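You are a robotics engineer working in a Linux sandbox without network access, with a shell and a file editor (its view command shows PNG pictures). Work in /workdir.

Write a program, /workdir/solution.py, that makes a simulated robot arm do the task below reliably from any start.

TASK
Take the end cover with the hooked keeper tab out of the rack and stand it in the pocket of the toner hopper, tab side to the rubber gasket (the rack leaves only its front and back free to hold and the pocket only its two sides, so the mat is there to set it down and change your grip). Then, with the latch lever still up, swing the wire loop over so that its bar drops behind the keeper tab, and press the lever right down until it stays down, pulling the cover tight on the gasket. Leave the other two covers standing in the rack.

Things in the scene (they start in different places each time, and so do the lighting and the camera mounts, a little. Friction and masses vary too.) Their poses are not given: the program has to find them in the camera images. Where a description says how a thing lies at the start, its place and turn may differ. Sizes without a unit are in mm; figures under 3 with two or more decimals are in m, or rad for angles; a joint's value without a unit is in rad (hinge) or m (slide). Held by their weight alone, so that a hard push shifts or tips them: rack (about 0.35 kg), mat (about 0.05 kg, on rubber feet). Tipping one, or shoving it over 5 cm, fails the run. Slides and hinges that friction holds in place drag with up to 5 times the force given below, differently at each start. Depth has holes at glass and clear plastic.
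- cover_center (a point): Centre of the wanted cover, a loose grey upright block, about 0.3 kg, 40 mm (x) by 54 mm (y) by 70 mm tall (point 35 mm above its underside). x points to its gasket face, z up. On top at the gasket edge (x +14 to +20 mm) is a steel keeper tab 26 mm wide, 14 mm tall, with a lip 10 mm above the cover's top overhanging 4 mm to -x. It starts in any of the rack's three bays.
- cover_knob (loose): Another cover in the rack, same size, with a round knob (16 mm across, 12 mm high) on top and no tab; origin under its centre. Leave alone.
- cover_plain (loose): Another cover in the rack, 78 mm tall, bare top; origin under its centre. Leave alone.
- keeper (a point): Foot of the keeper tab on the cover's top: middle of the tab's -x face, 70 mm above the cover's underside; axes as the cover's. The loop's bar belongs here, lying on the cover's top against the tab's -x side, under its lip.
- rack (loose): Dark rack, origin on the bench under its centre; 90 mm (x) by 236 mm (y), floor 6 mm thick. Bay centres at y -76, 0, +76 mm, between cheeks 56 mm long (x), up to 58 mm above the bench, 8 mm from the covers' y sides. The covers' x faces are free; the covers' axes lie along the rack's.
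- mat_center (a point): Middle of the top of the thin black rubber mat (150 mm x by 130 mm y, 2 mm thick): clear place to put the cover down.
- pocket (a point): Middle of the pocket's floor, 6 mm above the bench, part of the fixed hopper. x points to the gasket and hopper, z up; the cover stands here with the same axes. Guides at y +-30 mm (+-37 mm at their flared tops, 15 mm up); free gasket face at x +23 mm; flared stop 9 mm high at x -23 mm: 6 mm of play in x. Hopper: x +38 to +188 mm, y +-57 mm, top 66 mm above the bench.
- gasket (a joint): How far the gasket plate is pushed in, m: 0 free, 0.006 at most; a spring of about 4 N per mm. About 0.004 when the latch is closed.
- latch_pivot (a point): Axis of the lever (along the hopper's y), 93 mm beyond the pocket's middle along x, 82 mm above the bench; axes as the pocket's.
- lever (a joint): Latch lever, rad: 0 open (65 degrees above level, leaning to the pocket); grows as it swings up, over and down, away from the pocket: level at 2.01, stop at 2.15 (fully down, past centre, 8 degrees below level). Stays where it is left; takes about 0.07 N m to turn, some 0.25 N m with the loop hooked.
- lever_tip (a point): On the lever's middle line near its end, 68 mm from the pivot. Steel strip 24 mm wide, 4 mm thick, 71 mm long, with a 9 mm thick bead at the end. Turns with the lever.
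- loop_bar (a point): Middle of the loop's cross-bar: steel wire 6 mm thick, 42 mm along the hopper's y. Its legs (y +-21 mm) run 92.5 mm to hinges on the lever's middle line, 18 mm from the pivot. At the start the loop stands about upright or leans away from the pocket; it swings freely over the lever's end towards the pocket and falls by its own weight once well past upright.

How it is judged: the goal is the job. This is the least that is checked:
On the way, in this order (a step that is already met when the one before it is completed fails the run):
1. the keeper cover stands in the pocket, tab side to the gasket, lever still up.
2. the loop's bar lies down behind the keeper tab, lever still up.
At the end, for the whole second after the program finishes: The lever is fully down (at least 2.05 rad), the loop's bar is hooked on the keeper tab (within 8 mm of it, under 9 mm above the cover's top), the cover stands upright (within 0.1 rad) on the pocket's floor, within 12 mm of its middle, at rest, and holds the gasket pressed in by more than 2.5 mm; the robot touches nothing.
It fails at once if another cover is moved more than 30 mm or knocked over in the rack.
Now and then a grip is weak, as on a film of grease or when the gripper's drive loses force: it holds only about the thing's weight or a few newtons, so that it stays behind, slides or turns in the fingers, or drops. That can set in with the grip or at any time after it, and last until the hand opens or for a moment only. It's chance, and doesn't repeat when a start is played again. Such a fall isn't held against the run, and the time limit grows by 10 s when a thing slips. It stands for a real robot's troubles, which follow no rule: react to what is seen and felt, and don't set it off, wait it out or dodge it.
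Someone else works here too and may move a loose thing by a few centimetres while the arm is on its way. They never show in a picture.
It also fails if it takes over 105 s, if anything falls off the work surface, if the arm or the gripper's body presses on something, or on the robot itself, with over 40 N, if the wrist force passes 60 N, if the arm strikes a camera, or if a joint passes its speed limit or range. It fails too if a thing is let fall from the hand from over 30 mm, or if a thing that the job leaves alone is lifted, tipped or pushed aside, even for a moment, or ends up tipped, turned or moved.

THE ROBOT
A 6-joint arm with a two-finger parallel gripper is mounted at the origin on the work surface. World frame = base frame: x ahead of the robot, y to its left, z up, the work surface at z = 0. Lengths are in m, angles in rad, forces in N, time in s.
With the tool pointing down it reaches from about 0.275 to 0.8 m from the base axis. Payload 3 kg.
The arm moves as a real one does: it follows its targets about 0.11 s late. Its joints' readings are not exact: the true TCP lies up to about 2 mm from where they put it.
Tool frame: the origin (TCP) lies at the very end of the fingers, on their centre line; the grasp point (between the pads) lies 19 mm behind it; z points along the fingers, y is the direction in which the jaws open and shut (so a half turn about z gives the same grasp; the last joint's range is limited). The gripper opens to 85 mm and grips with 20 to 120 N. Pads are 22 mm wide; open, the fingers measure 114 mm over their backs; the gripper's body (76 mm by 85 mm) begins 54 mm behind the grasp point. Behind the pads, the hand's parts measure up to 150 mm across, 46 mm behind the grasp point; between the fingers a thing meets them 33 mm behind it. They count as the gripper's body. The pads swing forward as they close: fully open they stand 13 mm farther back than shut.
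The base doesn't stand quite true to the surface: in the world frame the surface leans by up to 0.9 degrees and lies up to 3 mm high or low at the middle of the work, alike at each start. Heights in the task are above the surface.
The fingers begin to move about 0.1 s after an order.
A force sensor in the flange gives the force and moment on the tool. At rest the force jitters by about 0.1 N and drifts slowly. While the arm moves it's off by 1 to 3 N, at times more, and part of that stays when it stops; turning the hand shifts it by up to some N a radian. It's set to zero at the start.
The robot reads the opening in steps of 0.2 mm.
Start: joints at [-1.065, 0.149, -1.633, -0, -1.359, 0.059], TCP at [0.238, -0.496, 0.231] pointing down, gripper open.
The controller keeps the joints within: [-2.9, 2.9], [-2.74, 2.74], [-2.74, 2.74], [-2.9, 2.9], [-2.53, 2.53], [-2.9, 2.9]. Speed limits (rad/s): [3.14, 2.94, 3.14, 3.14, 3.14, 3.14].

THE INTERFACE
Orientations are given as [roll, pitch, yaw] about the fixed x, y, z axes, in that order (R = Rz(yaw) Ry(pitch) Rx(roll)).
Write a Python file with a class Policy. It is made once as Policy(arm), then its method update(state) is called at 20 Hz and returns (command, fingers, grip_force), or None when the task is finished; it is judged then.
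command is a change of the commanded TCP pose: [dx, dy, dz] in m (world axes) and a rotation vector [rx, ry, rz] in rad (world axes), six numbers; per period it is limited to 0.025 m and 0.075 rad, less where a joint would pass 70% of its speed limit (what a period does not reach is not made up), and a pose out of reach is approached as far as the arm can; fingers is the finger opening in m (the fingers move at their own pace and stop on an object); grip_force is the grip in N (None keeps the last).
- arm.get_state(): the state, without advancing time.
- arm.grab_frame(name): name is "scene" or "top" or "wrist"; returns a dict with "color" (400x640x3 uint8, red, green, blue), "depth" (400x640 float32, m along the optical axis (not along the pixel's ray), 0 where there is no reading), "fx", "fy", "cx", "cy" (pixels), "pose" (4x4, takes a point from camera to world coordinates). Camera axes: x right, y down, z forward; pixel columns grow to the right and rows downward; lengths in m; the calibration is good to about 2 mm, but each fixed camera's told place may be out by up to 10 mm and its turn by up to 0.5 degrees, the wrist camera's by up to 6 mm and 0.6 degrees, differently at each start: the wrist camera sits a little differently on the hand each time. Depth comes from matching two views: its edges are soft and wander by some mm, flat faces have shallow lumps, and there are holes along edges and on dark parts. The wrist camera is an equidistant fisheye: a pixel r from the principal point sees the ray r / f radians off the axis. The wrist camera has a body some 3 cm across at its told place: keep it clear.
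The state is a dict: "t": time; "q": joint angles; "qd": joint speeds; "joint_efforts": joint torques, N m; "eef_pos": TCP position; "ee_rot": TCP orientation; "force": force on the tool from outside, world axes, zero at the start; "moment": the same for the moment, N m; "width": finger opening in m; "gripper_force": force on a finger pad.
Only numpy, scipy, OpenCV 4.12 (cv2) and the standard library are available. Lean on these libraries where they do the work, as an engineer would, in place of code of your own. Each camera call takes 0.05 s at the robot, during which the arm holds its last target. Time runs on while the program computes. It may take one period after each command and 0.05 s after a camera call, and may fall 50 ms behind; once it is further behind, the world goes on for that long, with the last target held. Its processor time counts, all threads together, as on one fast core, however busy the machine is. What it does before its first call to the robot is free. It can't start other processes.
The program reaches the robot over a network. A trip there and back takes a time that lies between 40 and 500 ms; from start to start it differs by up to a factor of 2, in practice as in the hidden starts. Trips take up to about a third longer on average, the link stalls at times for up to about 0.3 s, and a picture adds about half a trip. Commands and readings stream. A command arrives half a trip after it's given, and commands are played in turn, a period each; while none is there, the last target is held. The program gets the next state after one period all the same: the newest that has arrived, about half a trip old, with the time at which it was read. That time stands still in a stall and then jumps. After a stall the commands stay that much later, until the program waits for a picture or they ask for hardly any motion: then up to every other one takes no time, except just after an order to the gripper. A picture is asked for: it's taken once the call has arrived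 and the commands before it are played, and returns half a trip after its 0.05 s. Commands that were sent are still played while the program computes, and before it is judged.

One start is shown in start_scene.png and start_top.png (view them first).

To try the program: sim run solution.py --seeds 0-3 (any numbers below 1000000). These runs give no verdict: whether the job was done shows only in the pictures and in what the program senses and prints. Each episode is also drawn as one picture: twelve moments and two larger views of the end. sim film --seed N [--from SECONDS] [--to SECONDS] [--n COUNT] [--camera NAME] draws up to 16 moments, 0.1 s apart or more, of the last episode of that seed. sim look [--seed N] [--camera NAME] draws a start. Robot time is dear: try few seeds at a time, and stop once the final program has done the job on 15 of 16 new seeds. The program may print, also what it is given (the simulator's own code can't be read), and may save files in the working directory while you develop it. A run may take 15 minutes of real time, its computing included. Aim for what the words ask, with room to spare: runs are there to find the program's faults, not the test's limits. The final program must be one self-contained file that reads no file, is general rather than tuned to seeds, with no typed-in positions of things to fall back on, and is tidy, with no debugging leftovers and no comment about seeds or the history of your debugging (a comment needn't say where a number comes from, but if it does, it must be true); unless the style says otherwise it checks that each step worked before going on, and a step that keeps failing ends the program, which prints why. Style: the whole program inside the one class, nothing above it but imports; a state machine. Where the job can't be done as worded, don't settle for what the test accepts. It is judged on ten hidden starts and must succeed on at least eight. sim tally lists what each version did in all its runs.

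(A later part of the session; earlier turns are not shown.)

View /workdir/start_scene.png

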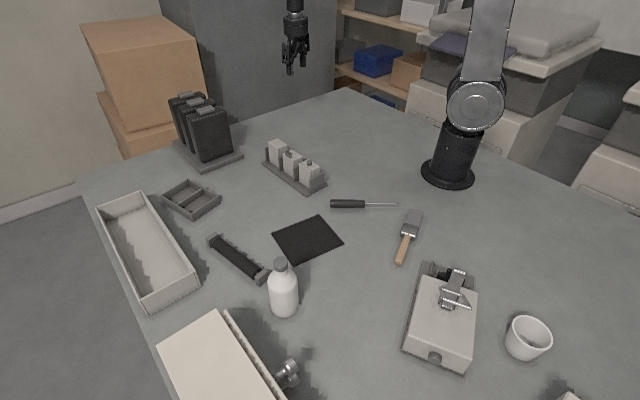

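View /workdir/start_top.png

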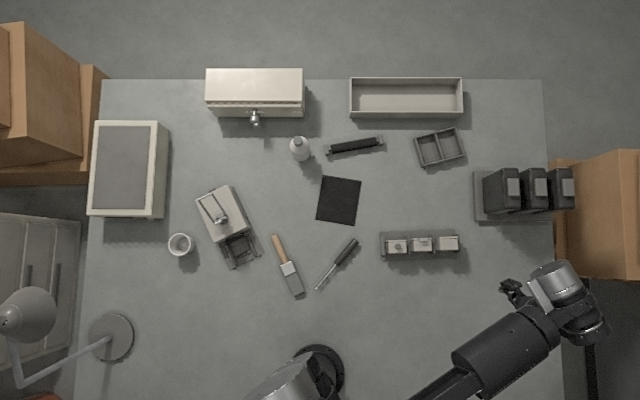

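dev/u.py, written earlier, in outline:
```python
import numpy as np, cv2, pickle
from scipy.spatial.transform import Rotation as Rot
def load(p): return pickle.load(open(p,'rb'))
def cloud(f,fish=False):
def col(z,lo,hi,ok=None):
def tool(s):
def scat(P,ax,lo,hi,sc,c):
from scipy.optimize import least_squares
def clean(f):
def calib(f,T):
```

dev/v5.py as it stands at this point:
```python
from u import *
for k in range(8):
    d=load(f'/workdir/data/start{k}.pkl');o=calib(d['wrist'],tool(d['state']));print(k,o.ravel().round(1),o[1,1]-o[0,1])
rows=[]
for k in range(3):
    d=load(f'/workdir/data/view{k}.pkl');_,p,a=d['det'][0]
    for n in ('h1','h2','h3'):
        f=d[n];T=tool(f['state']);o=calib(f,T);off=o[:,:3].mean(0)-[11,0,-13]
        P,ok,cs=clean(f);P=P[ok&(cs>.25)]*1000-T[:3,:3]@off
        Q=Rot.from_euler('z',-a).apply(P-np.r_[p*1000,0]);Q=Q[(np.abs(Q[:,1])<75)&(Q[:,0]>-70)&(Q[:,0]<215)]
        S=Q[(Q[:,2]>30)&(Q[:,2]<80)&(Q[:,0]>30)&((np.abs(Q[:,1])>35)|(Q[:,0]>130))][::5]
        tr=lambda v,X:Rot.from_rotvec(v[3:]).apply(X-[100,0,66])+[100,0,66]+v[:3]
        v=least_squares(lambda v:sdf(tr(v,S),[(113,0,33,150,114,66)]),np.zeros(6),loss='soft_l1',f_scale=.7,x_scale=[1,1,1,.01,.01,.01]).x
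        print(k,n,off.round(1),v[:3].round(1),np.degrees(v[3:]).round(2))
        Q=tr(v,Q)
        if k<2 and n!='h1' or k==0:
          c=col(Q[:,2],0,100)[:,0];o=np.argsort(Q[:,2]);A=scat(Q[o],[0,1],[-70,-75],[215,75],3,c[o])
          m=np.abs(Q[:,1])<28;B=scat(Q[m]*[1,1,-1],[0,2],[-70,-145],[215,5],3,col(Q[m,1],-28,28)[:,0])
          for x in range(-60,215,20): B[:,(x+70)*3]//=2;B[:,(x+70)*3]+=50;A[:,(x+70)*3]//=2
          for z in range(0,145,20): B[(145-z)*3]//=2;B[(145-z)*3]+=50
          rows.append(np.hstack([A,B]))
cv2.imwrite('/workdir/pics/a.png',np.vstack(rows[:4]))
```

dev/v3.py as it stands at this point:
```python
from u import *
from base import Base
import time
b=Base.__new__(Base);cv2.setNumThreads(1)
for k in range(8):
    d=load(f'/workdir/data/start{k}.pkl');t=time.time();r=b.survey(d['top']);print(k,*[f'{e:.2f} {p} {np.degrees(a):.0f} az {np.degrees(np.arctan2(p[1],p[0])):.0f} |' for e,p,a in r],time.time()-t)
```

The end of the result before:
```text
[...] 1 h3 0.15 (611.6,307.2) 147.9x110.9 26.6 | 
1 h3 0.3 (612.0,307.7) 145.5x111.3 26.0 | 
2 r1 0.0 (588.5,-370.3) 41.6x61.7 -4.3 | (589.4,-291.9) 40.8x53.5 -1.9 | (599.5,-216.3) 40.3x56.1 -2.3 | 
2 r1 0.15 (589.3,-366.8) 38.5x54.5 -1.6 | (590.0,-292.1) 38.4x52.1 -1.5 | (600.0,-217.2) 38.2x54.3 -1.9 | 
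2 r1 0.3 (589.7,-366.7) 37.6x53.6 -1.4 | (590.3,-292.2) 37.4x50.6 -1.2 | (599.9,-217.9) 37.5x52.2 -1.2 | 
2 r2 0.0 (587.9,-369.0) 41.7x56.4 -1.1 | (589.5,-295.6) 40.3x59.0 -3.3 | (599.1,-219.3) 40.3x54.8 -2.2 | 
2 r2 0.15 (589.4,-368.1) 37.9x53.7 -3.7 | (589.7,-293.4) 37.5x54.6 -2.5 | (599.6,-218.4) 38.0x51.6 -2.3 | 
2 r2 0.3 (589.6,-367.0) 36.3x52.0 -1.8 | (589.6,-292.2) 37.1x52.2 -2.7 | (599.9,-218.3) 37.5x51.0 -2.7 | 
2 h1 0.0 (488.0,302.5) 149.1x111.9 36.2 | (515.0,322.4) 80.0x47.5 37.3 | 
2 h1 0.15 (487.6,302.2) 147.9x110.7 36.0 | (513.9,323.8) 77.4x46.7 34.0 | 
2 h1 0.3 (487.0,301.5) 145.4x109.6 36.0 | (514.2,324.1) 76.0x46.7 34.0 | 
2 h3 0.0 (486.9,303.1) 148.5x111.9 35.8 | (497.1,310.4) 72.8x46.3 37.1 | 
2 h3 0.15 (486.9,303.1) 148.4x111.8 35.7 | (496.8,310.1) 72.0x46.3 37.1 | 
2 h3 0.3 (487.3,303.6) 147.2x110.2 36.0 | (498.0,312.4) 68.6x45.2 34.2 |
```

```bash
cd /workdir; cat > solution.py <<'E'
from collections import Counter

import cv2
import numpy as np
from scipy import ndimage
from scipy.optimize import least_squares
from scipy.spatial.transform import Rotation


class Policy:
    """Moves the keeper cover from the rack to the hopper's pocket and latches it.

    Each state is a generator that yields one command per period and returns the next
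    state's name, or raises Failed. Lengths are in mm and poses are 4x4 matrices in the
    bench frame (the world frame laid onto the bench). The hopper's frame lies on the bench
    under the pocket's middle, a cover's in the middle of its underside. The jaws are kept
    level, so a yaw and a lean (wrist away from the camera's side) give the hand's turn.
    """

    class Failed(Exception):
        """A step did not work; the message says why."""

    # Every state, and the state that follows when it fails.
    AFTER_FAILURE = {
        "survey": "survey",
        "measure_hopper": "measure_hopper",
        "find_cover": "find_cover",
        "grip": "find_cover",
        "lift": "put_down",
        "carry_to_mat": "put_down",
        "carry_to_pocket": "put_down",
        "put_down": "find_cover",
        "inspect_latch": "inspect_latch",
        "swing_loop": "inspect_latch",
        "press_lever": "inspect_latch",
    }
    MAX_FAILURES = 4

    # Shapes as boxes: centre x, y, z and size x, y, z.
    COVER = np.array([(0, 0, 35, 40, 54, 70), (17, 0, 77, 6, 26, 14), (15, 0, 82, 10, 26, 4)], float)
    HOPPER = np.array([(113, 0, 33, 150, 114, 66), (0, 0, 5, 76, 80, 10)], float)
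    RACK = np.array([(0, 0, 3, 90, 236, 6), (0, 0, 25, 56, 236, 50)]
                    + [(0, y, 40, 40, 54, 80) for y in (-76, 0, 76)], float)
    MAT = np.array([(0, 0, 0.5, 150, 130, 1)], float)
    HAND = np.array([(0, 0, -22, 22, 112, 44), (0, 0, -80, 40, 150, 66),
                     (0, 0, -200, 85, 85, 254), (70, 18, -143, 62, 44, 40)], float)

    # The latch, in the hopper's x-z plane. Angles of lever and loop count from +x upwards.
    POCKET_FLOOR = 6.0
    PIVOT = np.array([93.0, 82.0])
    LEVER_OPEN = np.radians(115)
    HINGE_RADIUS, BEAD_RADIUS, LOOP_LENGTH = 18.0, 68.0, 92.5

    OPEN, PAD_HALF_WIDTH = 85.0, 11.0
    PAD_END = -20.3  # tool z at which the open pads end in the filtered depth picture
    GRIP_FORCE = 50.0
    SQUEEZE = 8.0  # the fingers are told to close this much further than the cover allows
    POCKET_LEAN = np.radians(15)  # keeps the wrist camera away from the upright loop
    CARRY_HEIGHT = 42.0  # of the cover's underside: just over the tools that lie about
    FAST, CARRY, SLOW = 260.0, 150.0, 60.0  # mean speeds, mm/s
    TURN_RATE = 0.9  # mean, rad/s
    PERIOD = 0.05

    # The height map of the bench.
    CELL, MAP_ORIGIN, MAP_SHAPE = 4.0, np.array([140.0, -620.0]), (180, 310)

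    def __init__(self, arm):
        cv2.setNumThreads(1)
        self.arm = arm
        self.state = arm.get_state()
        self.bench = np.eye(4)  # bench frame in the world
        self.target = self.hand_pose()  # commanded pose of the hand
        self.opening = self.OPEN
        self.heights = np.zeros(self.MAP_SHAPE, np.float32)
        self.mount = self.camera_error = None  # wrist camera in the tool frame
        self.points = self.dark = None  # last wrist picture
        self.hopper = self.mat = self.cover = None
        self.held = self.held_width = None  # cover in the tool frame, and the gripped size
        self.loop_angle = self.lever_angle = None
        self.attempts = Counter()
        self.program = self.run()

    def update(self, state):
        self.state = state
        command = next(self.program, None)
        return None if command is None else (command, self.opening / 1000, self.GRIP_FORCE)

    def run(self):
        name, failures = "survey", Counter()
        while name in self.AFTER_FAILURE:
            try:
                name = yield from getattr(self, name)()
            except self.Failed as why:
                failures[name] += 1
                print(f"{self.state['t']:.1f} s, {name}: {why}")
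                if failures[name] >= self.MAX_FAILURES:
                    name = self.give_up(f"{name} keeps failing")
                else:
                    name = self.AFTER_FAILURE[name]

    @staticmethod
    def give_up(why):
        print(f"Stopping: {why}.")
        return "stopped"

    # ------------------------------------------------------------------ states

    def survey(self):
        """Calibrates the wrist camera; finds bench, hopper, rack and mat from above."""
        yield from self.wait(1)
        self.calibrate_wrist_camera()
        frame = self.arm.grab_frame("top")
        grid, good = self.unproject(frame, fisheye=False)
        points, grey = self.apply(self.in_mm(frame["pose"]), grid[good]), frame["color"][good].mean(1)
        keep = self.on_map(points) & (points[:, 2] < 200)
        points, grey = points[keep], grey[keep]
        self.bench = self.fit_bench(points[::3], np.zeros(3))
        self.target = self.hand_pose()
        points = self.apply(np.linalg.inv(self.bench), points)

        heights, seen = self.mean_map(points, points[:, 2])
        self.heights = heights
        self.hopper, hopper_misfit = self.match(np.clip(heights, 0, 66), seen, self.HOPPER, 16, range(0, 360, 8))
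        self.cover, rack_misfit = self.match(np.clip(heights, 0, 85), seen, self.RACK, 12, range(-90, 90, 6))
        dark = (grey < 0.6 * np.median(grey)) & (points[:, 2] < 10)
        self.mat, mat_misfit = self.match(*self.mean_map(points, dark), self.MAT, 10, range(-90, 90, 15))
        if max(hopper_misfit, rack_misfit) > 24 or mat_misfit > 0.45:
            raise self.Failed("hopper, rack or mat is not in the top picture")
        return "measure_hopper"

    def measure_hopper(self):
        yield from self.travel(self.latch_view())
        yield from self.look()
        near = self.in_frame(self.hopper)
        lid = near[self.within(near, (5, -80, 62), (215, 80, 70))]
        if len(lid) < 2000:
            raise self.Failed("the hopper's top is not in view")
        centre, size, yaw = self.outline(max(self.clusters(lid), key=len))
        if np.abs(size - self.HOPPER[0, 3:5]).max() > 7:
            raise self.Failed(f"the hopper's top measures {size.round()}")
        hopper = self.hopper @ self.flat(*centre, 0, yaw) @ self.flat(-self.HOPPER[0, 0], 0)
        near = self.in_frame(hopper)
        guides = [near[self.within(near, (-30, y - 12, 16), (15, y + 12, 24)), 1] for y in (-37, 37)]
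        if min(map(len, guides)) < 30:
            raise self.Failed("the pocket's guides are not in view")
        self.hopper = hopper @ self.flat(0, np.mean([np.median(guide) for guide in guides]))
        return "find_cover"

    def find_cover(self):
        """Looks for the keeper cover around where it was last, from ever wider views."""
        yield from self.set_fingers(self.OPEN)
        if self.distance(self.cover, self.hopper) < 30:
            views = [self.latch_view()]
        elif self.distance(self.cover, self.target) < 30 and self.cover[2, 2] > 0.95:
            views = [self.hover(self.cover @ self.grasp(0, self.POCKET_LEAN))]
        else:
            views = []
        x, y = self.cover[:2, 3]
        outward = self.flat(x, y, 0, np.arctan2(y, x))
        views += [outward @ self.hand(*place) for place in ((-50, 0, 170), (-110, 50, 200), (0, -50, 200))]
        for view in filter(self.reachable, views):
            yield from self.travel(view)
            yield from self.look()
            if self.locate_cover(200):
                return "inspect_latch" if self.seated() else "grip"
        raise self.Failed("the keeper cover is not in view")

    def grip(self):
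        """Hovers until the cover is seen where it is expected, then closes on it."""
        for _ in range(4):
            pose = self.choose_grasp()
            hover = self.hover(pose)
            if not self.same_pose(hover, self.target, 10, 0.1):
                yield from self.travel(hover)
                yield from self.look()
                if not self.locate_cover(90):
                    raise self.Failed("the cover has gone")
                continue
            break
        else:
            raise self.Failed("the cover is never where it is expected")
        yield from self.move(hover, self.FAST)
        yield from self.move(pose, 1.5 * self.SLOW, guard=10)
        yield from self.trim()

        self.held = np.linalg.inv(pose) @ self.cover
        axis = np.argmax(np.abs(self.held[1, :3]))
        self.held_width = self.COVER[0, 3 + axis]
        yield from self.set_fingers(self.held_width - self.SQUEEZE)
        if abs(self.width() - self.held_width) > 3:
            raise self.Failed(f"the fingers stopped at {self.width():.0f} mm")
        self.centre_in_jaws(axis)
        return "lift"

    def lift(self):
        """Lifts a little to see that the cover comes along, then to carrying height."""
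        yield from self.move(self.raised(self.target, 12), self.SLOW, holding=True)
        yield from self.check_hold()
        height = self.CARRY_HEIGHT - (self.held_upright_height())
        yield from self.move(self.raised(self.target, max(height, 0)), self.CARRY, holding=True)
        for_pocket = self.same_pose(np.linalg.inv(self.held), self.grasp(0, self.POCKET_LEAN), 12, 0.15)
        return "carry_to_pocket" if for_pocket else "carry_to_mat"

    def carry_to_mat(self):
        place = self.choose_place()
        yield from self.carry(self.raised(place, self.CARRY_HEIGHT))
        yield from self.check_hold()
        self.relocate_mat()
        place = self.choose_place()
        if not self.same_pose(self.raised(place, self.CARRY_HEIGHT), self.target, 20, 0.1):
            yield from self.carry(self.raised(place, self.CARRY_HEIGHT))
            yield from self.check_hold()
        yield from self.set_down(self.raised(place, 2))
        return "find_cover"

    def carry_to_pocket(self):
        """Brings the cover in level from the open side, then down between the guides."""
        def holding_at(x, z):
            return self.hopper @ self.flat(x, 0, z) @ np.linalg.inv(self.held)

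        yield from self.carry(holding_at(-55, self.CARRY_HEIGHT))
        yield from self.move(holding_at(-3, self.CARRY_HEIGHT), self.SLOW, guard=10, holding=True)
        yield from self.check_hold()
        yield from self.move(holding_at(-0.5, self.POCKET_FLOOR + 18), self.SLOW, guard=10, holding=True)
        yield from self.set_down(holding_at(-0.5, self.POCKET_FLOOR))
        return "find_cover"

    def put_down(self):
        """After a slip or a bump: lowers the cover onto what is under it, if it is still held."""
        yield from self.look()
        if self.is_holding():
            self.measure_hold()
            gap = self.gap_below()
            yield from self.move(self.raised(self.target, -max(gap - 5, 0)), self.SLOW / 2, guard=8)
            yield from self.touch(15, 4)
        self.cover = self.target @ self.held
        return "find_cover"

    def inspect_latch(self):
        """Reads cover, loop and lever from a picture and picks the step that is due."""
        if not self.same_pose(self.latch_view(), self.target, 10, 0.1):
            yield from self.travel(self.latch_view())
            yield from self.look()
        self.measure_latch()
        pulled_in = self.cover_pull()
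        loop_down = self.loop_angle > np.radians(188 if self.lever_angle < 0.5 else 174)
        if self.lever_angle > 2.06 and loop_down and pulled_in > 4.5:
            print(f"Latched: lever at {self.lever_angle:.2f} rad, cover pulled in by {pulled_in:.1f} mm.")
            return "done"
        if self.lever_angle > 2.06 or (self.lever_angle > 0.5 and not loop_down):
            return self.give_up("the lever has gone over without the loop pulling the cover in")
        step = "press_lever" if loop_down else "swing_loop"
        self.attempts[step] += 1
        if self.attempts[step] > self.MAX_FAILURES:
            return self.give_up(f"{step} does not get the latch any further")
        return step

    def swing_loop(self):
        """Pushes the loop's bar over from behind with the side of the shut fingers."""
        self.opening = 0.0
        hinge = self.hinge()
        start = self.loop_angle - np.radians(10)
        if self.loop_angle < np.radians(140):
            angles = np.linspace(start, np.radians(155), 40)
            # The fingers rise faster than the bar, so that friction helps it up.
            below = np.interp(angles, (min(start, 1.3), np.pi / 2), (22, 11))
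            path = hinge + self.LOOP_LENGTH * self.unit(angles) + np.c_[np.full(40, self.PAD_HALF_WIDTH + 2), -below]
        else:
            # It has stuck on its way down: press on the bar from above.
            angles = np.linspace(start, np.radians(189), 40)
            path = hinge + self.LOOP_LENGTH * self.unit(angles) + (-2, 4)
        yield from self.stroke(path, 15)
        return "inspect_latch"

    def press_lever(self):
        """Pushes the lever over with the fingers' front edge and ends on top of its bead."""
        self.opening = 0.0
        start = min(self.LEVER_OPEN - self.lever_angle + np.radians(20), np.radians(130))
        angles = np.linspace(start, np.radians(-2), 40)
        radius = np.interp(angles, np.radians((0, 35)), (self.BEAD_RADIUS + 8, 56))
        offset = np.interp(angles, np.radians((0, 35)), (4.5, 2))
        edge = self.PIVOT + radius[:, None] * self.unit(angles) + offset[:, None] * self.unit(angles + np.pi / 2)
        yield from self.stroke(edge - (self.PAD_HALF_WIDTH, 0), 30, press=14)
        return "inspect_latch"

    # ------------------------------------------------------------------ actions

    def stroke(self, path, guard, press=None):
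        """Leads the upright hand along x-z points of the hopper, and at last down to a stop."""
        poses = [self.hopper @ self.hand(x, 0, z) for x, z in path]
        above = self.raised(poses[0], max(215 - path[0, 1], 0))
        yield from self.move(self.raised(self.target, max(215 - self.target[2, 3], 0)), self.FAST)
        yield from self.move(above, self.FAST)
        yield from self.move(poses[0], self.CARRY, guard=10)
        yield from self.trim()
        unloaded = self.state["force"][2]
        yield from self.follow(poses, self.SLOW, guard)
        if press:
            yield from self.settle()
            yield from self.touch(12, press, unloaded)
        yield from self.move(self.raised(self.target, 30), self.CARRY)

    def carry(self, goal):
        """Takes the cover low around whatever stands in the way, or over it if it must."""
        route = self.plan_route(goal)
        for pose in route:
            yield from self.move(pose, self.CARRY, holding=True)

    def set_down(self, pose):
        yield from self.move(self.raised(pose, 3.5), self.SLOW, guard=10)
        yield from self.trim()
        touched = yield from self.touch(9, 4)
        self.cover = self.target @ self.held
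        if not touched:
            raise self.Failed("the cover met no ground")

    def check_hold(self):
        yield from self.look()
        before = self.target @ self.held
        if not self.is_holding() or not self.measure_hold():
            raise self.Failed("the cover has left the fingers")
        if not self.same_pose(before, self.target @ self.held, 6, 0.1):
            raise self.Failed("the cover has slipped in the fingers")

    def set_fingers(self, opening):
        if self.opening == opening:
            return
        self.opening = opening
        begun, widths = self.width(), []
        for _ in range(50):
            yield np.zeros(6)
            widths.append(self.width())
            if len(widths) > 8 and abs(widths[-1] - begun) > 2 and np.ptp(widths[-4:]) < 0.3 and self.fresh():
                return

    def fresh(self):
        return True

    def touch(self, depth, force, unloaded=None):
        """Feels downwards until the hand is pushed back; returns whether it was.

        The target never leads the reported hand by more than a little, which bounds the
        force however late the readings are.
        """
        unloaded = self.state["force"][2] if unloaded is None else unloaded
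        bottom = self.target[2, 3] - depth
        for _ in range(int(depth * 12)):
            lead = self.hand_pose()[2, 3] - self.target[2, 3]
            if self.state["force"][2] - unloaded > force:
                yield self.command(self.raised(self.target, 0.7 * lead))
                yield from self.wait(3)
                return True
            if self.target[2, 3] <= bottom:
                break
            yield self.command(self.raised(self.target, -np.clip(1.8 - lead, 0, 0.3)))
        return False

    # ------------------------------------------------------------------ motion

    def travel(self, goal):
        """Moves the empty hand to a pose, over the top of all that lies between."""
        if self.distance(goal, self.target) > 40:
            line = np.linspace(self.target[:2, 3], goal[:2, 3], 40)
            height = ndimage.maximum_filter(self.heights, 25)[self.cells(line)].max() + 25
        else:
            height = min(goal[2, 3], self.cover_top() + 22)
        for pose in (self.target, goal):
            if pose[2, 3] < height - 3:
                yield from self.move(self.raised(pose, height - pose[2, 3]), self.FAST)
        yield from self.move(goal, self.FAST)

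    def move(self, goal, speed, guard=18, holding=False):
        yield from self.follow([goal], speed, guard, holding)

    def follow(self, poses, speed, guard, holding=False):
        """Runs smoothly through poses; stops and fails at a bump or if the cover is lost."""
        knots = np.array([self.parameters(pose) for pose in [self.target, *poses]])
        steps = np.diff(knots, axis=0)
        turns = np.linalg.norm(steps[:, 3:], axis=1)
        lengths = np.linalg.norm(steps[:, :3], axis=1)
        if lengths.sum() < 0.2 and turns.sum() < 0.003:
            return
        times = np.r_[0, np.cumsum(np.maximum(lengths / speed, turns / self.TURN_RATE) + 1e-6)]
        count = int(max(times[-1], 0.045 * np.sqrt(lengths.sum()), 0.15) / self.PERIOD) + 1
        force = np.array(self.state["force"])
        guard += 6 * turns.sum()  # turning the hand shifts the force reading
        for share in np.arange(1, count + 1) / count:
            time = times[-1] * share**2 * (3 - 2 * share)
            yield self.command(self.hand(*(np.interp(time, times, column) for column in knots.T)))
            push = self.state["force"] - force
            if np.linalg.norm(push) > guard:
                retreat = self.hand_pose()
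                retreat[:3, 3] += 3 * push / np.linalg.norm(push)
                yield from self.follow([retreat], self.FAST, np.inf)
                raise self.Failed(f"bumped into something with {np.linalg.norm(push):.0f} N")
            if holding and not self.is_holding():
                raise self.Failed("the cover has left the fingers")

    def command(self, pose):
        """The command that takes the target to a pose."""
        shift = (pose[:3, 3] - self.target[:3, 3]) / 1000
        turn = Rotation.from_matrix(pose[:3, :3] @ self.target[:3, :3].T).as_rotvec()
        self.target = pose
        return np.r_[self.bench[:3, :3] @ shift, self.bench[:3, :3] @ turn]

    def wait(self, periods):
        for _ in range(periods):
            yield np.zeros(6)

    def settle(self):
        """Waits until the readings show the arm at rest at its target."""
        yield from self.wait(5)
        for _ in range(25):
            if np.abs(self.state["qd"]).max() < 0.012 and self.same_pose(self.hand_pose(), self.target, 2.5, 0.02):
                return
            yield np.zeros(6)
        self.target = self.hand_pose()

    def trim(self):
        """Takes out what is left between the hand and its target."""
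        goal = self.target
        yield from self.settle()
        self.target = self.hand_pose()
        if not self.same_pose(goal, self.target, 0.7, 0.01):
            yield from self.move(goal, self.SLOW)
            yield from self.settle()

    # ------------------------------------------------------------------ planning

    def latch_view(self):
        return self.hopper @ self.hand(15, 0, 175, 0, self.POCKET_LEAN)

    def hover(self, pose):
        return self.raised(pose, self.cover_top() + 25 - pose[2, 3])

    def grasp(self, yaw, lean):
        """A hand pose in the cover's frame, as deep as leaves room at the palm."""
        pose = self.hand(0, 0, 52, yaw, lean)
        behind = -self.apply(np.linalg.inv(pose), self.corners())[:, 2].min()
        return pose @ self.flat(0, 0, 44 - behind)

    def choose_grasp(self):
        """The grip for the pocket if there is room for it, else one that gets the cover to the mat."""
        others = self.points[self.box_distance(self.in_frame(self.cover), self.COVER) > 5][::3]
        quarters = np.arange(4) * np.pi / 2
        for choices in ([(0, self.POCKET_LEAN)],
                        [(yaw, 0) for yaw in quarters],
                        [(yaw, lean) for yaw in quarters for lean in np.radians((-60, -45, 45, 60))]):
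            ranked = []
            for yaw, lean in choices:
                wanted = self.cover @ self.grasp(yaw, lean)
                pose = self.hand(*self.parameters(wanted))
                if abs(wanted[2, 1]) < 0.4 and pose[2, 2] < -0.6 and self.reachable(pose):
                    room = self.clearance(pose, others)
                    turn = abs(self.parameters(pose)[3] - self.parameters(self.target)[3])
                    if room > 4:
                        ranked.append((min(room, 15) - 2 * turn, len(ranked), pose))
            if ranked:
                return max(ranked)[2]
        raise self.Failed("there is no room to grip the cover")

    def choose_place(self):
        """A hand pose that stands the cover on the mat with room for the next grip."""
        rows, columns = np.nonzero(self.heights > 35)
        tops = np.c_[self.cell_centres(rows, columns), self.heights[rows, columns]]
        hopper_yaw = np.arctan2(self.hopper[1, 0], self.hopper[0, 0])
        turns = sorted(np.radians(range(-135, 136, 15)), key=abs)
        for room in (20, 5):
            for offset in ((0, 0), (-30, 0), (30, 0), (0, -25), (0, 25)):
                x, y = (self.mat @ self.flat(*offset))[:2, 3]
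                for turn in turns:
                    cover = self.flat(x, y, 0, hopper_yaw + turn)
                    poses = cover @ np.linalg.inv(self.held), cover @ self.grasp(0, self.POCKET_LEAN)
                    if all(self.reachable(pose) and self.clearance(pose, tops) > room for pose in poses):
                        way = np.linspace(self.parameters(self.target), self.parameters(poses[0]), 8)
                        if all(self.reachable(self.hand(*point)) for point in way[1:-1]):
                            return poses[0]
        raise self.Failed("there is no room on the mat")

    def plan_route(self, goal):
        """Hand poses that lead to a goal; a cover that is hemmed in first slides out along its x."""
        room = np.minimum(ndimage.distance_transform_edt(self.heights < self.CARRY_HEIGHT - 8),
                          ndimage.distance_transform_edt(self.heights < 115) - 45 / self.CELL) * self.CELL
        start, end = self.target[:2, 3], goal[:2, 3]
        exits = [start]
        if room[self.cells(start)] < 45:
            along = (self.target @ self.held)[:2, 0]
            slides = [np.linspace(start + 45 * way, start + 90 * way, 12) for way in (along, -along)]
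            exits = [slide[-1] for slide in slides if room[self.cells(slide[-1])] > 45] or exits
        vias = self.cell_centres(*np.mgrid[:self.MAP_SHAPE[0]:6, :self.MAP_SHAPE[1]:6].reshape(2, -1))
        vias = vias[np.abs(np.linalg.norm(vias, axis=1) - 545) < 205]
        routes = []
        for leave in exits:
            bends = np.r_[[leave], vias]
            lines = np.r_[np.linspace(leave, bends, 30), np.linspace(bends, end, 30)]
            least = room[self.cells(lines)].min(0)
            wanted = min(58, room[self.cells(leave)], room[self.cells(end)]) - 4
            cost = np.linalg.norm(bends - leave, axis=1) + np.linalg.norm(bends - end, axis=1)
            cost += 30 * np.maximum(wanted - least, 0)
            cost[1:] += 40
            best = np.argmin(cost)
            routes.append((cost[best], least[best], leave, bends[best]))
        _, least, leave, bend = min(routes, key=lambda route: route[0])

        first, last = self.parameters(self.target), self.parameters(goal)
        if least < 40:
            top = ndimage.maximum_filter(self.heights, 25)[self.cells(np.linspace(start, end, 40))].max()
            return [self.raised(pose, max(top - 20, 0)) for pose in (self.target, goal)] + [goal]
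        before, after = np.linalg.norm(bend - leave), np.linalg.norm(end - bend)
        midway = first + (last - first) * before / (before + after + 1e-6)
        return [self.hand(*leave, *first[2:]), self.hand(*bend, *midway[2:]), goal]

    def clearance(self, pose, points):
        """Room between the open hand and points, disregarding a few strays."""
        points = self.apply(np.linalg.inv(pose), points)
        points = points[self.within(points, (-90, -120, -330), (140, 120, 40))]
        return np.sort(self.box_distance(points, self.HAND))[4] if len(points) > 4 else np.inf

    @staticmethod
    def reachable(pose):
        """Whether the joints, roughly solved, stay off their limits and singularities."""
        shoulder_height, upper_arm, forearm, tool, side_offset = 283, 377, 504, 319, 32
        x, y, z = pose[:3, 3] - tool * pose[:3, 2] - (0, 0, shoulder_height)
        out = np.hypot(x, y)
        span = np.hypot(out, z)
        if out < 200 or not 270 < span < 860:
            return False
        elbow = np.arccos((span**2 - upper_arm**2 - forearm**2) / (2 * upper_arm * forearm))
        pitch = np.arctan2(out, z) + np.arcsin(upper_arm * np.sin(elbow) / span)
        arm = Rotation.from_euler("ZY", (np.arctan2(y, x) + side_offset / out, pitch))
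        roll, bend, spin = (arm.inv() * Rotation.from_matrix(pose[:3, :3] * (-1, -1, 1))).as_euler("ZYZ")
        return abs(roll) < 1.5 and 0.35 < bend < 2.3 and abs(spin) < 2.7

    # ------------------------------------------------------------------ perception

    def calibrate_wrist_camera(self):
        """Finds how far the camera sits off its told place from where it sees the open pads."""
        frame = self.arm.grab_frame("wrist")
        self.mount = np.linalg.inv(self.bench @ self.hand_pose()) @ self.in_mm(frame["pose"])
        grid, good = self.unproject(frame, fisheye=True, grazing=0.2)
        pads = self.apply(self.mount, grid[good])
        pads = pads[self.within(pads, (-22, -61, -42), (22, 61, 0)) & (np.abs(pads[:, 1]) > 29)]
        if len(pads) < 300:
            raise self.Failed("the pads are not in the wrist picture")
        edges = pads[pads[:, 0] > np.percentile(pads[:, 0], 85) - 1.5]
        left, right = edges[edges[:, 1] < 0, 1], edges[edges[:, 1] > 0, 1]
        self.camera_error = np.array([np.median(edges[:, 0]) - self.PAD_HALF_WIDTH,
                                      (np.percentile(left, 95) + np.percentile(right, 5)) / 2,
                                      np.percentile(edges[:, 2], 98) - self.PAD_END])

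    def look(self):
        """Takes a wrist picture: points without the hand, levelled on the bench they show."""
        yield from self.settle()
        frame = self.arm.grab_frame("wrist")
        self.state = self.arm.get_state()
        grid, good = self.unproject(frame, fisheye=True)
        grid = self.apply(self.mount, grid) - self.camera_error
        x, side, z = grid[..., 0], np.abs(grid[..., 1]), grid[..., 2]
        finger = (z < 3) & (np.abs(x) < 22) & (side > self.width() / 2 - 1.5) & (side < self.width() / 2 + 35)
        body = (z < -50) & (np.abs(x) < 50) & (side < 85)
        good &= ~ndimage.maximum_filter((finger | body) & (frame["depth"] > 0), 5) & (frame["depth"] < 600)

        hand = np.linalg.inv(self.bench) @ self.in_mm(frame["pose"]) @ np.linalg.inv(self.mount)
        points, grey = self.apply(hand, grid[good]), frame["color"][good].mean(1)
        keep = self.on_map(points)
        points, grey = points[keep], grey[keep]
        ground = self.fit_bench(points[::15], hand[:3, 3])
        self.points = self.apply(np.linalg.inv(ground), points)
        # The camera is calibrated at the fingers, so they stay put and the bench's height gives.
        seen_hand = self.apply(np.linalg.inv(ground), hand[:3, 3])
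        self.points[:, :2] += hand[:2, 3] - seen_hand[:2]
        drop = seen_hand[2] - hand[2, 3]
        self.bench = self.bench @ self.flat(0, 0, -drop)
        self.target = self.raised(self.target, drop)
        self.dark = (grey < 0.6 * np.median(grey[self.points[:, 2] < 5])) & (self.points[:, 2] < 6)

        fixed = self.points
        if self.is_holding():
            fixed = fixed[self.box_distance(self.in_frame(self.target @ self.held), self.COVER[:1]) > 30]
        tops = np.full(self.MAP_SHAPE, -np.inf, np.float32)
        np.maximum.at(tops, self.cells(fixed), fixed[:, 2].astype(np.float32))
        self.heights = np.where(np.isfinite(tops), tops, self.heights)

    def locate_cover(self, radius):
        """Finds the keeper cover, standing or lying, near its last place in the last picture."""
        hopper = self.within(self.in_frame(self.hopper), (21.5, -62, 0), (205, 62, 300))
        near = np.linalg.norm(self.points[:, :2] - self.cover[:2, 3], axis=1) < radius
        points = self.points[near & ~hopper & (self.points[:, 2] > 4)]
        turns = Rotation.create_group("O").as_matrix()
        for level, up in ((62, 2), (46, 1), (32, 0)):
            found = []
            for cluster in self.clusters(points[points[:, 2] > level]):
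                centre, size, yaw = self.outline(cluster)
                if len(cluster) < 400 or not (30 < size.min() < 68 and 45 < size.max() < 95):
                    continue
                around = points[np.linalg.norm(points[:, :2] - centre, axis=1) < 65]
                extents = np.abs(turns) @ self.COVER[0, 3:]
                fitting = (extents[:, 0] > extents[:, 1]) == (size[0] > size[1])
                for turn in turns[fitting & (np.abs(turns[:, 2, up]) > 0.5) & (turns[:, 2, 2] > -0.5)]:
                    height = np.percentile(cluster[:, 2], 60) - self.COVER[0, 3 + up] / 2
                    guess = self.flat(*centre, height, yaw)
                    guess[:3, :3] = guess[:3, :3] @ turn
                    pose, share = self.fit_cover(cluster, guess @ self.flat(0, 0, -35), range(6))
                    tab = self.tab_points(around, pose)
                    if share > 0.85 and tab > 25:
                        found.append((share * tab, len(found), pose))
            if found:
                self.cover = self.squared_up(max(found)[2], points)
                rows, columns = np.nonzero(self.heights > 10)
                tops = np.c_[self.cell_centres(rows, columns), np.minimum(self.heights[rows, columns], self.cover_top())]
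                own = self.box_distance(self.apply(np.linalg.inv(self.cover), tops), self.COVER) < 7
                self.heights[rows[own], columns[own]] = 0
                return True
        return False

    def fit_cover(self, points, guess, free):
        """Fits the cover to points, shifting and turning it about its centre along its free axes.

        Returns the pose and the share of the points that lie on it.
        """
        centre, free = self.COVER[0, :3], list(free)
        sample = self.apply(np.linalg.inv(guess), points[::len(points) // 350 + 1]) - centre

        def motion(values):
            full = np.zeros(6)
            full[free] = values
            pose = self.flat(*full[:3])
            pose[:3, :3] = cv2.Rodrigues(full[3:] / 40)[0]
            return pose

        def misfit(values):
            pose = motion(values)
            return self.box_distance((sample - pose[:3, 3]) @ pose[:3, :3] + centre, self.COVER)

        fit = least_squares(misfit, np.zeros(len(free)), loss="soft_l1", f_scale=0.7, max_nfev=25, ftol=1e-3)
        return guess @ self.flat(*centre) @ motion(fit.x) @ self.flat(*-centre), np.mean(np.abs(fit.fun) < 2.5)

    def tab_points(self, points, pose):
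        points = self.apply(np.linalg.inv(pose), points)
        return np.sum(self.within(points, (9, -14, 77), (21.5, 14, 85.5)))

    def squared_up(self, pose, points):
        """Centres a standing cover on the outline of its top, which is finer than the fit."""
        if pose[2, 2] < 0.997:
            return pose
        points = self.apply(np.linalg.inv(pose), points)
        top = points[self.within(points, (-25, -32, 66), (25, 32, 87))]
        centre, size, yaw = self.outline(top)
        if np.abs(size - self.COVER[0, 3:5] + 1).max() < 3:
            pose = pose @ self.flat(*centre, 0, yaw)
        x, y, z = (pose @ self.flat(0, 0, 70))[:3, 3]
        return self.flat(x, y, z - 70, np.arctan2(pose[1, 0], pose[0, 0]))

    def centre_in_jaws(self, axis):
        """Closing has squared the cover to the pads and centred it between them."""
        across = self.held[:3, axis] * np.sign(self.held[1, axis])
        centre = self.apply(self.held, (0, 0, 52))
        self.held[:3, :3] = Rotation.align_vectors([(0, 1, 0)], [across])[0].as_matrix() @ self.held[:3, :3]
        self.held[:3, 3] = centre * (1, 0, 1) - 52 * self.held[:3, 2]

    def measure_hold(self):
        """Updates where the cover sits in the hand; returns whether it was seen there."""
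        hand = self.hand_pose()
        axis = np.argmax(np.abs(self.held[1, :3]))
        free = [index for index in range(3) if index != axis] + [3 + axis]
        for slid in (0, 12, 24):
            guess = self.raised(hand @ self.held, -slid)
            local = self.in_frame(guess)
            mine = (np.abs(local[:, axis]) < self.held_width / 2 - 3) & (self.box_distance(local, self.COVER) < 14)
            mine &= self.points[:, 2] > self.apply(guess, self.COVER[0, :3])[2] - 5
            mine &= ~self.within(self.in_frame(self.hopper), (21.5, -62, 0), (205, 62, 96))
            if mine.sum() > 500:
                pose, share = self.fit_cover(self.points[mine], guess, free)
                if share > 0.85:
                    if not self.same_pose(pose, hand @ self.held, 2, 0.03):
                        self.held = np.linalg.inv(hand) @ pose
                    return True
        return False

    def gap_below(self):
        """Room between the held cover's lowest corner and the highest thing under it."""
        corners = self.apply(self.target @ self.held, self.corners()[:8])
        share = np.random.default_rng(0).dirichlet(np.full(8, 0.2), 400)
        return corners[:, 2].min() - max(self.heights[self.cells(share @ corners)].max(), 0)

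    def held_upright_height(self):
        """Height that the cover's underside would have if it were turned upright about the TCP."""
        return self.target[2, 3] - np.linalg.inv(self.held)[2, 3]

    def relocate_mat(self):
        low = self.points[:, 2] < 6
        darkness, seen = self.mean_map(self.points[low], self.dark[low])
        mat, misfit = self.match(darkness, seen, self.MAT, 14, range(-90, 90, 10), self.mat)
        if misfit < 0.35:
            self.mat = mat

    def seated(self):
        x, y, z = (np.linalg.inv(self.hopper) @ self.cover)[:3, 3]
        upright = self.same_pose(self.cover, self.hopper, np.inf, 0.14) and self.cover[2, 2] > 0.997
        return upright and abs(x) < 6 and abs(y) < 6 and abs(z - self.POCKET_FLOOR) < 3

    def hinge(self):
        return self.PIVOT + self.HINGE_RADIUS * self.unit(self.LEVER_OPEN - self.lever_angle)

    def measure_latch(self):
        """Reads the lever's joint angle and the loop's direction from the last picture."""
        points = self.in_frame(self.hopper)
        side = np.abs(points[:, 1])
        lever = points[(side < 9) & (points[:, 0] > 45) & (points[:, 2] > 70)][:, ::2] - (0, 2) - self.PIVOT
        lever = lever[np.abs(np.linalg.norm(lever, axis=1) - 53) < 19]
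        if len(lever) < 40:
            raise self.Failed("the lever is not in view")
        self.lever_angle = self.LEVER_OPEN - np.median(np.arctan2(lever[:, 1], lever[:, 0]))
        if self.lever_angle < 0.15:
            self.lever_angle = 0.0
        legs = points[(np.abs(side - 21) < 4) & (points[:, 2] > 79)][:, ::2] - (0, 2.5) - self.hinge()
        legs = legs[np.abs(np.linalg.norm(legs, axis=1) - 66) < 31]
        if len(legs) < 40:
            raise self.Failed("the loop is not in view")
        self.loop_angle = np.median(np.arctan2(-legs[:, 0], legs[:, 1])) + np.pi / 2

    def cover_pull(self):
        """How far the cover stands from the pocket's middle towards the gasket."""
        points = self.in_frame(self.hopper)
        top = points[self.within(points, (-35, -15, 72), (20, 15, 79))]
        if len(top) < 100:
            raise self.Failed("the cover is not in the pocket")
        return np.percentile(top[:, 0], 1) + self.COVER[0, 3] / 2 - 1

    def match(self, image, seen, boxes, margin, degrees, near=None):
        """Best pose of a shape's height profile in a map, and its rms misfit over the seen cells."""
        low, high = (boxes[:, :2] - boxes[:, 3:5] / 2).min(0), (boxes[:, :2] + boxes[:, 3:5] / 2).max(0)
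        middle = (low + high) / 2
        reach = int((np.linalg.norm(high - middle) + margin) / self.CELL)
        spots = np.mgrid[-reach:reach + 1, -reach:reach + 1].transpose(1, 2, 0) * self.CELL
        outside = (np.abs(spots[:, :, None] + middle - boxes[:, :2]) - boxes[:, 3:5] / 2).max(3)
        profile = np.where(outside < 0, boxes[:, 2] + boxes[:, 5] / 2, 0).max(2).astype(np.float32)
        window = (outside.min(2) < margin).astype(np.float32)
        seen = seen.astype(np.float32)
        allowed = np.ones(self.MAP_SHAPE, bool)
        if near is not None:
            centres = self.cell_centres(*np.indices(self.MAP_SHAPE))
            allowed = np.linalg.norm(centres - near[:2, 3], axis=2) < 80

        def correlate(values, kernel):
            return cv2.filter2D(values, -1, kernel, borderType=cv2.BORDER_CONSTANT)

        results = []
        for angle in degrees:
            turn = cv2.getRotationMatrix2D((reach, reach), angle, 1)
            shape, weight = (cv2.warpAffine(layer, turn, profile.shape) for layer in (profile, window))
            count = correlate(seen, weight)
            error = correlate(seen * image**2, weight) - 2 * correlate(seen * image, shape) + correlate(seen, shape**2)
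            error = np.where(allowed & (count > 0.3 * weight.sum()), error / np.maximum(count, 1), np.inf)
            results.append((error.min(), angle, np.unravel_index(error.argmin(), error.shape)))
        error, angle, cell = min(results)
        return self.flat(*self.cell_centres(*cell), 0, np.radians(angle)) @ self.flat(*-middle), np.sqrt(abs(error))

    @staticmethod
    def unproject(frame, fisheye, grazing=0.15):
        """Camera-frame point of each pixel, and which of them are not smeared along an edge."""
        rows, columns = np.indices(frame["depth"].shape, np.float32)
        x, y = (columns - frame["cx"]) / frame["fx"], (rows - frame["cy"]) / frame["fy"]
        if fisheye:
            angle = np.hypot(x, y) + 1e-6
            x, y = x * np.tan(angle) / angle, y * np.tan(angle) / angle
        depth = 1000 * frame["depth"]
        grid = np.dstack((x * depth, y * depth, depth)).astype(np.float32)
        normals = np.cross(cv2.Sobel(grid, -1, 1, 0), cv2.Sobel(grid, -1, 0, 1))

        def dot(a, b):
            return np.einsum("ijk,ijk->ij", a, b)

        facing = dot(normals, grid)**2 > grazing**2 * dot(normals, normals) * dot(grid, grid)
        return grid, facing & ndimage.minimum_filter(depth > 0, 3)

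    def fit_bench(self, points, near):
        """The frame that lies in the bench's plane, under a given point."""
        terms, plane = np.c_[points[:, :2], np.ones(len(points))], np.zeros(3)
        for band in (20, 8, 4, 2.5):
            close = np.abs(points[:, 2] - terms @ plane) < band
            if close.sum() < 200:
                raise self.Failed("the bench is not in view")
            plane = np.linalg.lstsq(terms[close], points[close, 2], rcond=None)[0]
        frame = self.flat(0, 0, plane[2])
        frame[:3, :3] = Rotation.from_rotvec((plane[1], -plane[0], 0)).as_matrix()
        return frame

    @staticmethod
    def clusters(points):
        """Splits points into the groups that hang together when seen from above."""
        if not len(points):
            return []
        cells = tuple(((points[:, :2] - points[:, :2].min(0)) / 2.5).astype(int).T)
        image = np.zeros([index.max() + 1 for index in cells], bool)
        image[cells] = True
        labels = ndimage.label(image, np.ones((3, 3)))[0][cells]
        return [points[labels == label] for label in np.flatnonzero(np.bincount(labels) > 50)]

    @staticmethod
    def outline(points):
        """Centre, size and yaw (within 45 degrees of x) of the rectangle around points."""
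        centre, size, degrees = cv2.minAreaRect(points[:, :2].astype(np.float32))
        quarters = round(degrees / 90)
        return np.array(centre), np.roll(size, quarters), np.radians(degrees - 90 * quarters)

    def mean_map(self, points, values):
        """Mean of the values in and just around each map cell, and which cells have any."""
        sums, counts = np.zeros((2, *self.MAP_SHAPE), np.float32)
        np.add.at(sums, self.cells(points), values.astype(np.float32))
        np.add.at(counts, self.cells(points), np.float32(1))
        sums, counts = (cv2.GaussianBlur(layer, (3, 3), 0.6) for layer in (sums, counts))
        return sums / np.maximum(counts, 1e-3), counts > 0.05

    # ------------------------------------------------------------------ readings and geometry

    def hand_pose(self):
        pose = self.flat(*1000 * np.asarray(self.state["eef_pos"]))
        pose[:3, :3] = Rotation.from_euler("xyz", self.state["ee_rot"]).as_matrix()
        return np.linalg.inv(self.bench) @ pose

    def width(self):
        return 1000 * self.state["width"]

    def is_holding(self):
        return self.held is not None and self.opening < self.OPEN and abs(self.width() - self.held_width) < 4

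    def corners(self):
        signs = np.array(list(np.ndindex(2, 2, 2))) - 0.5
        return (self.COVER[:, None, :3] + signs * self.COVER[:, None, 3:]).reshape(-1, 3)

    def cover_top(self):
        return self.apply(self.cover, self.corners())[:, 2].max()

    def in_frame(self, pose):
        return self.apply(np.linalg.inv(pose), self.points)

    def on_map(self, points):
        far = self.MAP_ORIGIN + self.CELL * np.array(self.MAP_SHAPE)
        return self.within(points, (*self.MAP_ORIGIN, -40), (*far, 300))

    def cells(self, points):
        index = ((points[..., :2] - self.MAP_ORIGIN) / self.CELL).astype(int)
        return tuple(np.clip(index[..., axis], 0, size - 1) for axis, size in enumerate(self.MAP_SHAPE))

    def cell_centres(self, rows, columns):
        return self.MAP_ORIGIN + self.CELL * (np.stack((rows, columns), -1) + 0.5)

    @staticmethod
    def flat(x, y, z=0.0, yaw=0.0):
        cos, sin = np.cos(yaw), np.sin(yaw)
        return np.array([(cos, -sin, 0, x), (sin, cos, 0, y), (0, 0, 1, z), (0, 0, 0, 1)], float)

    def hand(self, x, y, z, yaw=0.0, lean=0.0):
        cos, sin = np.cos(lean), np.sin(lean)
        return self.flat(x, y, z, yaw) @ np.array([(cos, 0, sin, 0), (0, -1, 0, 0), (sin, 0, -cos, 0), (0, 0, 0, 1)])

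    @staticmethod
    def parameters(pose):
        """The inverse of hand(), with the yaw wound as the last joint must wind it."""
        outward = np.arctan2(pose[1, 3], pose[0, 3])
        yaw = (np.arctan2(pose[0, 1], -pose[1, 1]) - outward + np.pi) % (2 * np.pi) - np.pi + outward
        return np.r_[pose[:3, 3], yaw, np.arctan2(pose[2, 0], -pose[2, 2])]

    def raised(self, pose, height):
        return self.flat(0, 0, height) @ pose

    @staticmethod
    def distance(a, b):
        return np.linalg.norm(a[:2, 3] - b[:2, 3])

    @staticmethod
    def same_pose(a, b, distance, angle):
        turn = Rotation.from_matrix(a[:3, :3] @ b[:3, :3].T).magnitude()
        return np.linalg.norm(a[:3, 3] - b[:3, 3]) < distance and turn < angle

    @staticmethod
    def in_mm(pose):
        pose = np.array(pose, float)
        pose[:3, 3] *= 1000
        return pose

    @staticmethod
    def apply(pose, points):
        return np.asarray(points) @ pose[:3, :3].T + pose[:3, 3]

    @staticmethod
    def within(points, low, high):
        return np.all([(points[:, axis] > low[axis]) & (points[:, axis] < high[axis]) for axis in range(3)], axis=0)

    @staticmethod
    def unit(angle):
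        return np.stack((np.cos(angle), np.sin(angle)), -1)

    @staticmethod
    def box_distance(points, boxes):
        """Signed distance of points from a set of boxes."""
        beyond = np.abs(points.T - boxes[:, :3, None]) - boxes[:, 3:, None] / 2
        return (np.linalg.norm(np.maximum(beyond, 0), axis=1) + np.minimum(beyond.max(1), 0)).min(0)
E
sed -i 's/(frame\["depth"\] < 600)/(frame["depth"] < 0.6)/' solution.py
cat > dev/off.py <<'E'
import sys,time;sys.path.insert(0,'/workdir')
from u import *
from solution import Policy
class Arm:
    def __init__(s,d):s.d=d;s.w=d['w0'];s.st=d['s0']
    def get_state(s):return s.st
    def grab_frame(s,n):return s.d['top'] if n=='top' else s.w
def run(g):
    try:
        while True:next(g)
    except StopIteration as e:return e.value
def fl(T):return f'{T[:3,3].round(1)} {Rot.from_matrix(T[:3,:3]).as_euler("xyz",degrees=True).round(1)}'
def nop(*a,**k):
    return;yield
if __name__=='__main__':
  for k in range(3):
    d=load(f'/workdir/data/view{k}.pkl');a=Arm(d);p=Policy(a);p.travel=p.settle=nop
    t=time.time();run(p.survey());print('survey',time.time()-t,fl(p.hopper),fl(p.cover),fl(p.mat),p.camera_error)
    def at(n):a.w=d[n];a.st=p.state=d[n]['state'];p.target=p.hand_pose();assert p.reachable(p.target)
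    for n in('h3','h1'):
        at(n);t=time.time();run(p.measure_hopper());p.measure_latch();print(n,time.time()-t,fl(p.hopper),p.lever_angle,np.degrees(p.loop_angle))
    p.relocate_mat();print(fl(p.mat))
    for n in('r1','r2'):
        at(n);t=time.time();run(p.look());t1=time.time();ok=p.locate_cover(200);print(n,t1-t,time.time()-t1,ok,fl(p.cover))
    t=time.time();g=p.choose_grasp();print(p.parameters(g),time.time()-t);p.held=np.linalg.inv(g)@p.cover;p.target=p.raised(g,36)
    pl=p.choose_place();print(p.parameters(pl),time.time()-t);print(np.array([p.parameters(x) for x in p.plan_route(p.raised(pl,42))]),time.time()-t)
E
cd dev; python3 off.py
```

```text
survey 1.5056955814361572 [ 547.4 -475.     0. ] [  0.   0. -88.] [ 582. -278.    0.] [0. 0. 6.] [546. -34.   0.] [ 0.  0. 15.] [-3.306   2.4387 -1.0551]
Traceback (most recent call last):
  File "/workdir/dev/off.py", line 21, in <module>
    at(n);t=time.time();run(p.measure_hopper());p.measure_latch();print(n,time.time()-t,fl(p.hopper),p.lever_angle,np.degrees(p.loop_angle))
                        ~~~^^^^^^^^^^^^^^^^^^^^
  File "/workdir/dev/off.py", line 10, in run
    while True:next(g)
               ~~~~^^^
  File "/workdir/solution.py", line 137, in measure_hopper
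    raise self.Failed("the hopper's top is not in view")
solution.Policy.Failed: the hopper's top is not in view
```

```bash
cd /workdir; python3 - <<'E'
s=open('solution.py').read()
s=s.replace("(113, 0, 33, 150, 114, 66), (0, 0, 5, 76, 80, 10)]","(113, 0, 33, 150, 114, 66), (-7, 0, 5, 90, 110, 10), (30, 0, 33, 16, 52, 66)]")
s=s.replace("""        self.hopper, hopper_misfit = self.match(np.clip(heights, 0, 66), seen,""","""        without_latch = np.where(ndimage.grey_opening(heights, 9) < 95, np.clip(heights, 0, 66), 130).astype(np.float32)
        self.hopper, hopper_misfit = self.match(without_latch, seen,""")
s=s.replace("self.match(np.clip(heights, 0, 85), seen, self.RACK","self.match(np.clip(heights, 0, 130), seen, self.RACK")
open('solution.py','w').write(s)
E
cd dev; python3 off.py; cat > off2.py <<'E'
from off import *
for k in range(8):
    d=load(f'/workdir/data/start{k}.pkl');d['w0']=d['wrist'];d['s0']=d['state'];p=Policy(Arm(d));m=p.match
    def mm(*a):
        r=m(*a);print(fl(r[0]),round(float(r[1]),2),end=' | ');return r
    p.match=mm;run(p.survey());print(p.camera_error)
E
python3 off2.py
```

```text
survey 1.2204248905181885 [534.7 172.5   0. ] [0. 0. 8.] [ 582. -278.    0.] [0. 0. 6.] [546. -34.   0.] [ 0.  0. 15.] [-3.306   2.4387 -1.0551]
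h3 0.09385037422180176 [525.9 164.4   0. ] [ 0.   0.  12.1] 0.2490295069139341 40.04436491535075
h1 0.09622025489807129 [524.9 164.1   0. ] [ 0.   0.  11.5] 0.21161683357911176 39.37145598064744
[538. -38.   0.] [ 0.  0. 10.]
r1 0.06011343002319336 0.07736682891845703 True [ 561.4 -201.7    6. ] [0.  0.  7.1]
r2 0.05865192413330078 0.06730937957763672 True [ 561.  -202.7    6.1] [0.  0.  5.1]
[ 560.9952 -202.7204   46.085     1.6591    0.    ] 0.09135079383850098
[538.     -38.      40.       1.7722   0.    ] 0.09368228912353516
[[ 471.3462 -210.6612   82.085     1.6591    0.    ]
 [ 478.     -138.       82.0523    1.7026    0.    ]
 [ 538.      -38.       82.        1.7722    0.    ]] 0.10119104385375977
survey 1.2275011539459229 [519.9 266.3   0. ] [ 0.  0. 24.] [ 542. -250.    0.] [ 0.  0. -6.] [458.  62.   0.] [ 0.  0. 15.] [-4.3999  1.3977  0.9492]
h3 0.07792067527770996 [511.5 257.9   0. ] [ 0.   0.  26.6] 0.0 82.11472769854237
h1 0.09985661506652832 [510.7 256.7   0. ] [ 0.  0. 26.] 0.0 84.91072761634646
[450.  62.   0.] [ 0.  0. 20.]
r1 0.0750274658203125 0.09464740753173828 True [ 533.3 -248.3    5.7] [ 0.   0.  -9.3]
r2 0.06608128547668457 0.07727193832397461 True [ 532.7 -247.3    5.8] [  0.    0.  -10.1]
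[ 532.6992 -247.3242   45.7513    1.3941    0.    ] 0.09244751930236816
[450.      62.      40.       2.0245   0.    ] 0.09547781944274902
[[ 444.1002 -231.5061   81.7513    1.3941    0.    ]
 [ 444.1002 -231.5061   81.7513    1.3941    0.    ]
 [ 450.       62.       82.        2.0245    0.    ]] 0.10433197021484375
survey 1.4242701530456543 [393.9 242.3   0. ] [ 0.  0. 40.] [ 590. -286.    0.] [ 0.  0. -6.] [518.  58.   0.] [ 0.  0. 30.] [-2.1376 -3.2789 -1.3057]
h3 0.10904335975646973 [396.9 237.6   0. ] [ 0.   0.  35.7] 0.2609038027967634 39.53837473928523
h1 0.10957884788513184 [396.6 236.8   0. ] [ 0.  0. 36.] 0.2055315790057013 39.08575962509548
[526.  46.   0.] [ 0.  0. 30.]
r1 0.07920050621032715 0.10825467109680176 True [ 590.2 -292.     5.6] [ 0.   0.  -1.5]
r2 0.09418034553527832 0.1054375171661377 True [ 589.8 -292.7    5.5] [ 0.   0.  -2.5]
[ 589.8313 -292.6678   45.5371    1.528     0.    ] 0.11989903450012207
[526.      46.      40.       2.1994   0.    ] 0.12315082550048828
[[ 499.9136 -288.8203   81.5371    1.528     0.    ]
 [ 499.9136 -288.8203   81.5371    1.528     0.    ]
 [ 526.       46.       82.        2.1994    0.    ]] 0.1306004524230957
[534.7 172.5   0. ] [0. 0. 8.] 8.5 | [ 582. -278.    0.] [0. 0. 6.] 9.73 | [546. -34.   0.] [ 0.  0. 15.] 0.22 | [-3.3054  2.549  -1.1411]
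[393.9 242.3   0. ] [ 0.  0. 40.] 8.88 | [ 590. -286.    0.] [ 0.  0. -6.] 9.77 | [518.  58.   0.] [ 0.  0. 30.] 0.14 | [-2.2011 -3.2568 -1.3236]
[519.9 266.3   0. ] [ 0.  0. 24.] 9.2 | [ 542. -250.    0.] [ 0.  0. -6.] 10.27 | [458.  62.   0.] [ 0.  0. 15.] 0.17 | [-4.3647  1.3651  1.1037]
[503.9  70.3   0. ] [ 0.  0. 24.] 8.8 | [ 506. -354.    0.] [ 0.  0. 12.] 10.6 | [ 530. -114.    0.] [  0.   0. -15.] 0.14 | [ 0.1766  0.64   -2.2592]
[420.6 299.3   0. ] [ 0.  0. 16.] 9.97 | [ 490. -222.    0.] [  0.   0. -12.] 11.07 | [626.  46.   0.] [ 0.  0. 15.] 0.24 | [0.8351 0.5996 4.7421]
[508.6 235.3   0. ] [ 0.  0. 16.] 8.43 | [ 526. -250.    0.] [  0.   0. -12.] 8.39 | [498.  34.   0.] [0. 0. 0.] 0.23 | [3.5646 1.9905 3.322 ]
[415.9 170.3   0. ] [ 0.  0. 24.] 8.9 | [ 538. -266.    0.] [ 0.  0. -6.] 8.56 | [502. -34.   0.] [0. 0. 0.] 0.22 | [-0.0828  2.4059 -3.5285]
[504.6 351.3   0. ] [ 0.  0. 16.] 9.18 | [ 394. -222.    0.] [0. 0. 6.] 14.3 | [554.  62.   0.] [0. 0. 0.] 0.16 | [-0.2056 -1.3569 -0.81  ]
```

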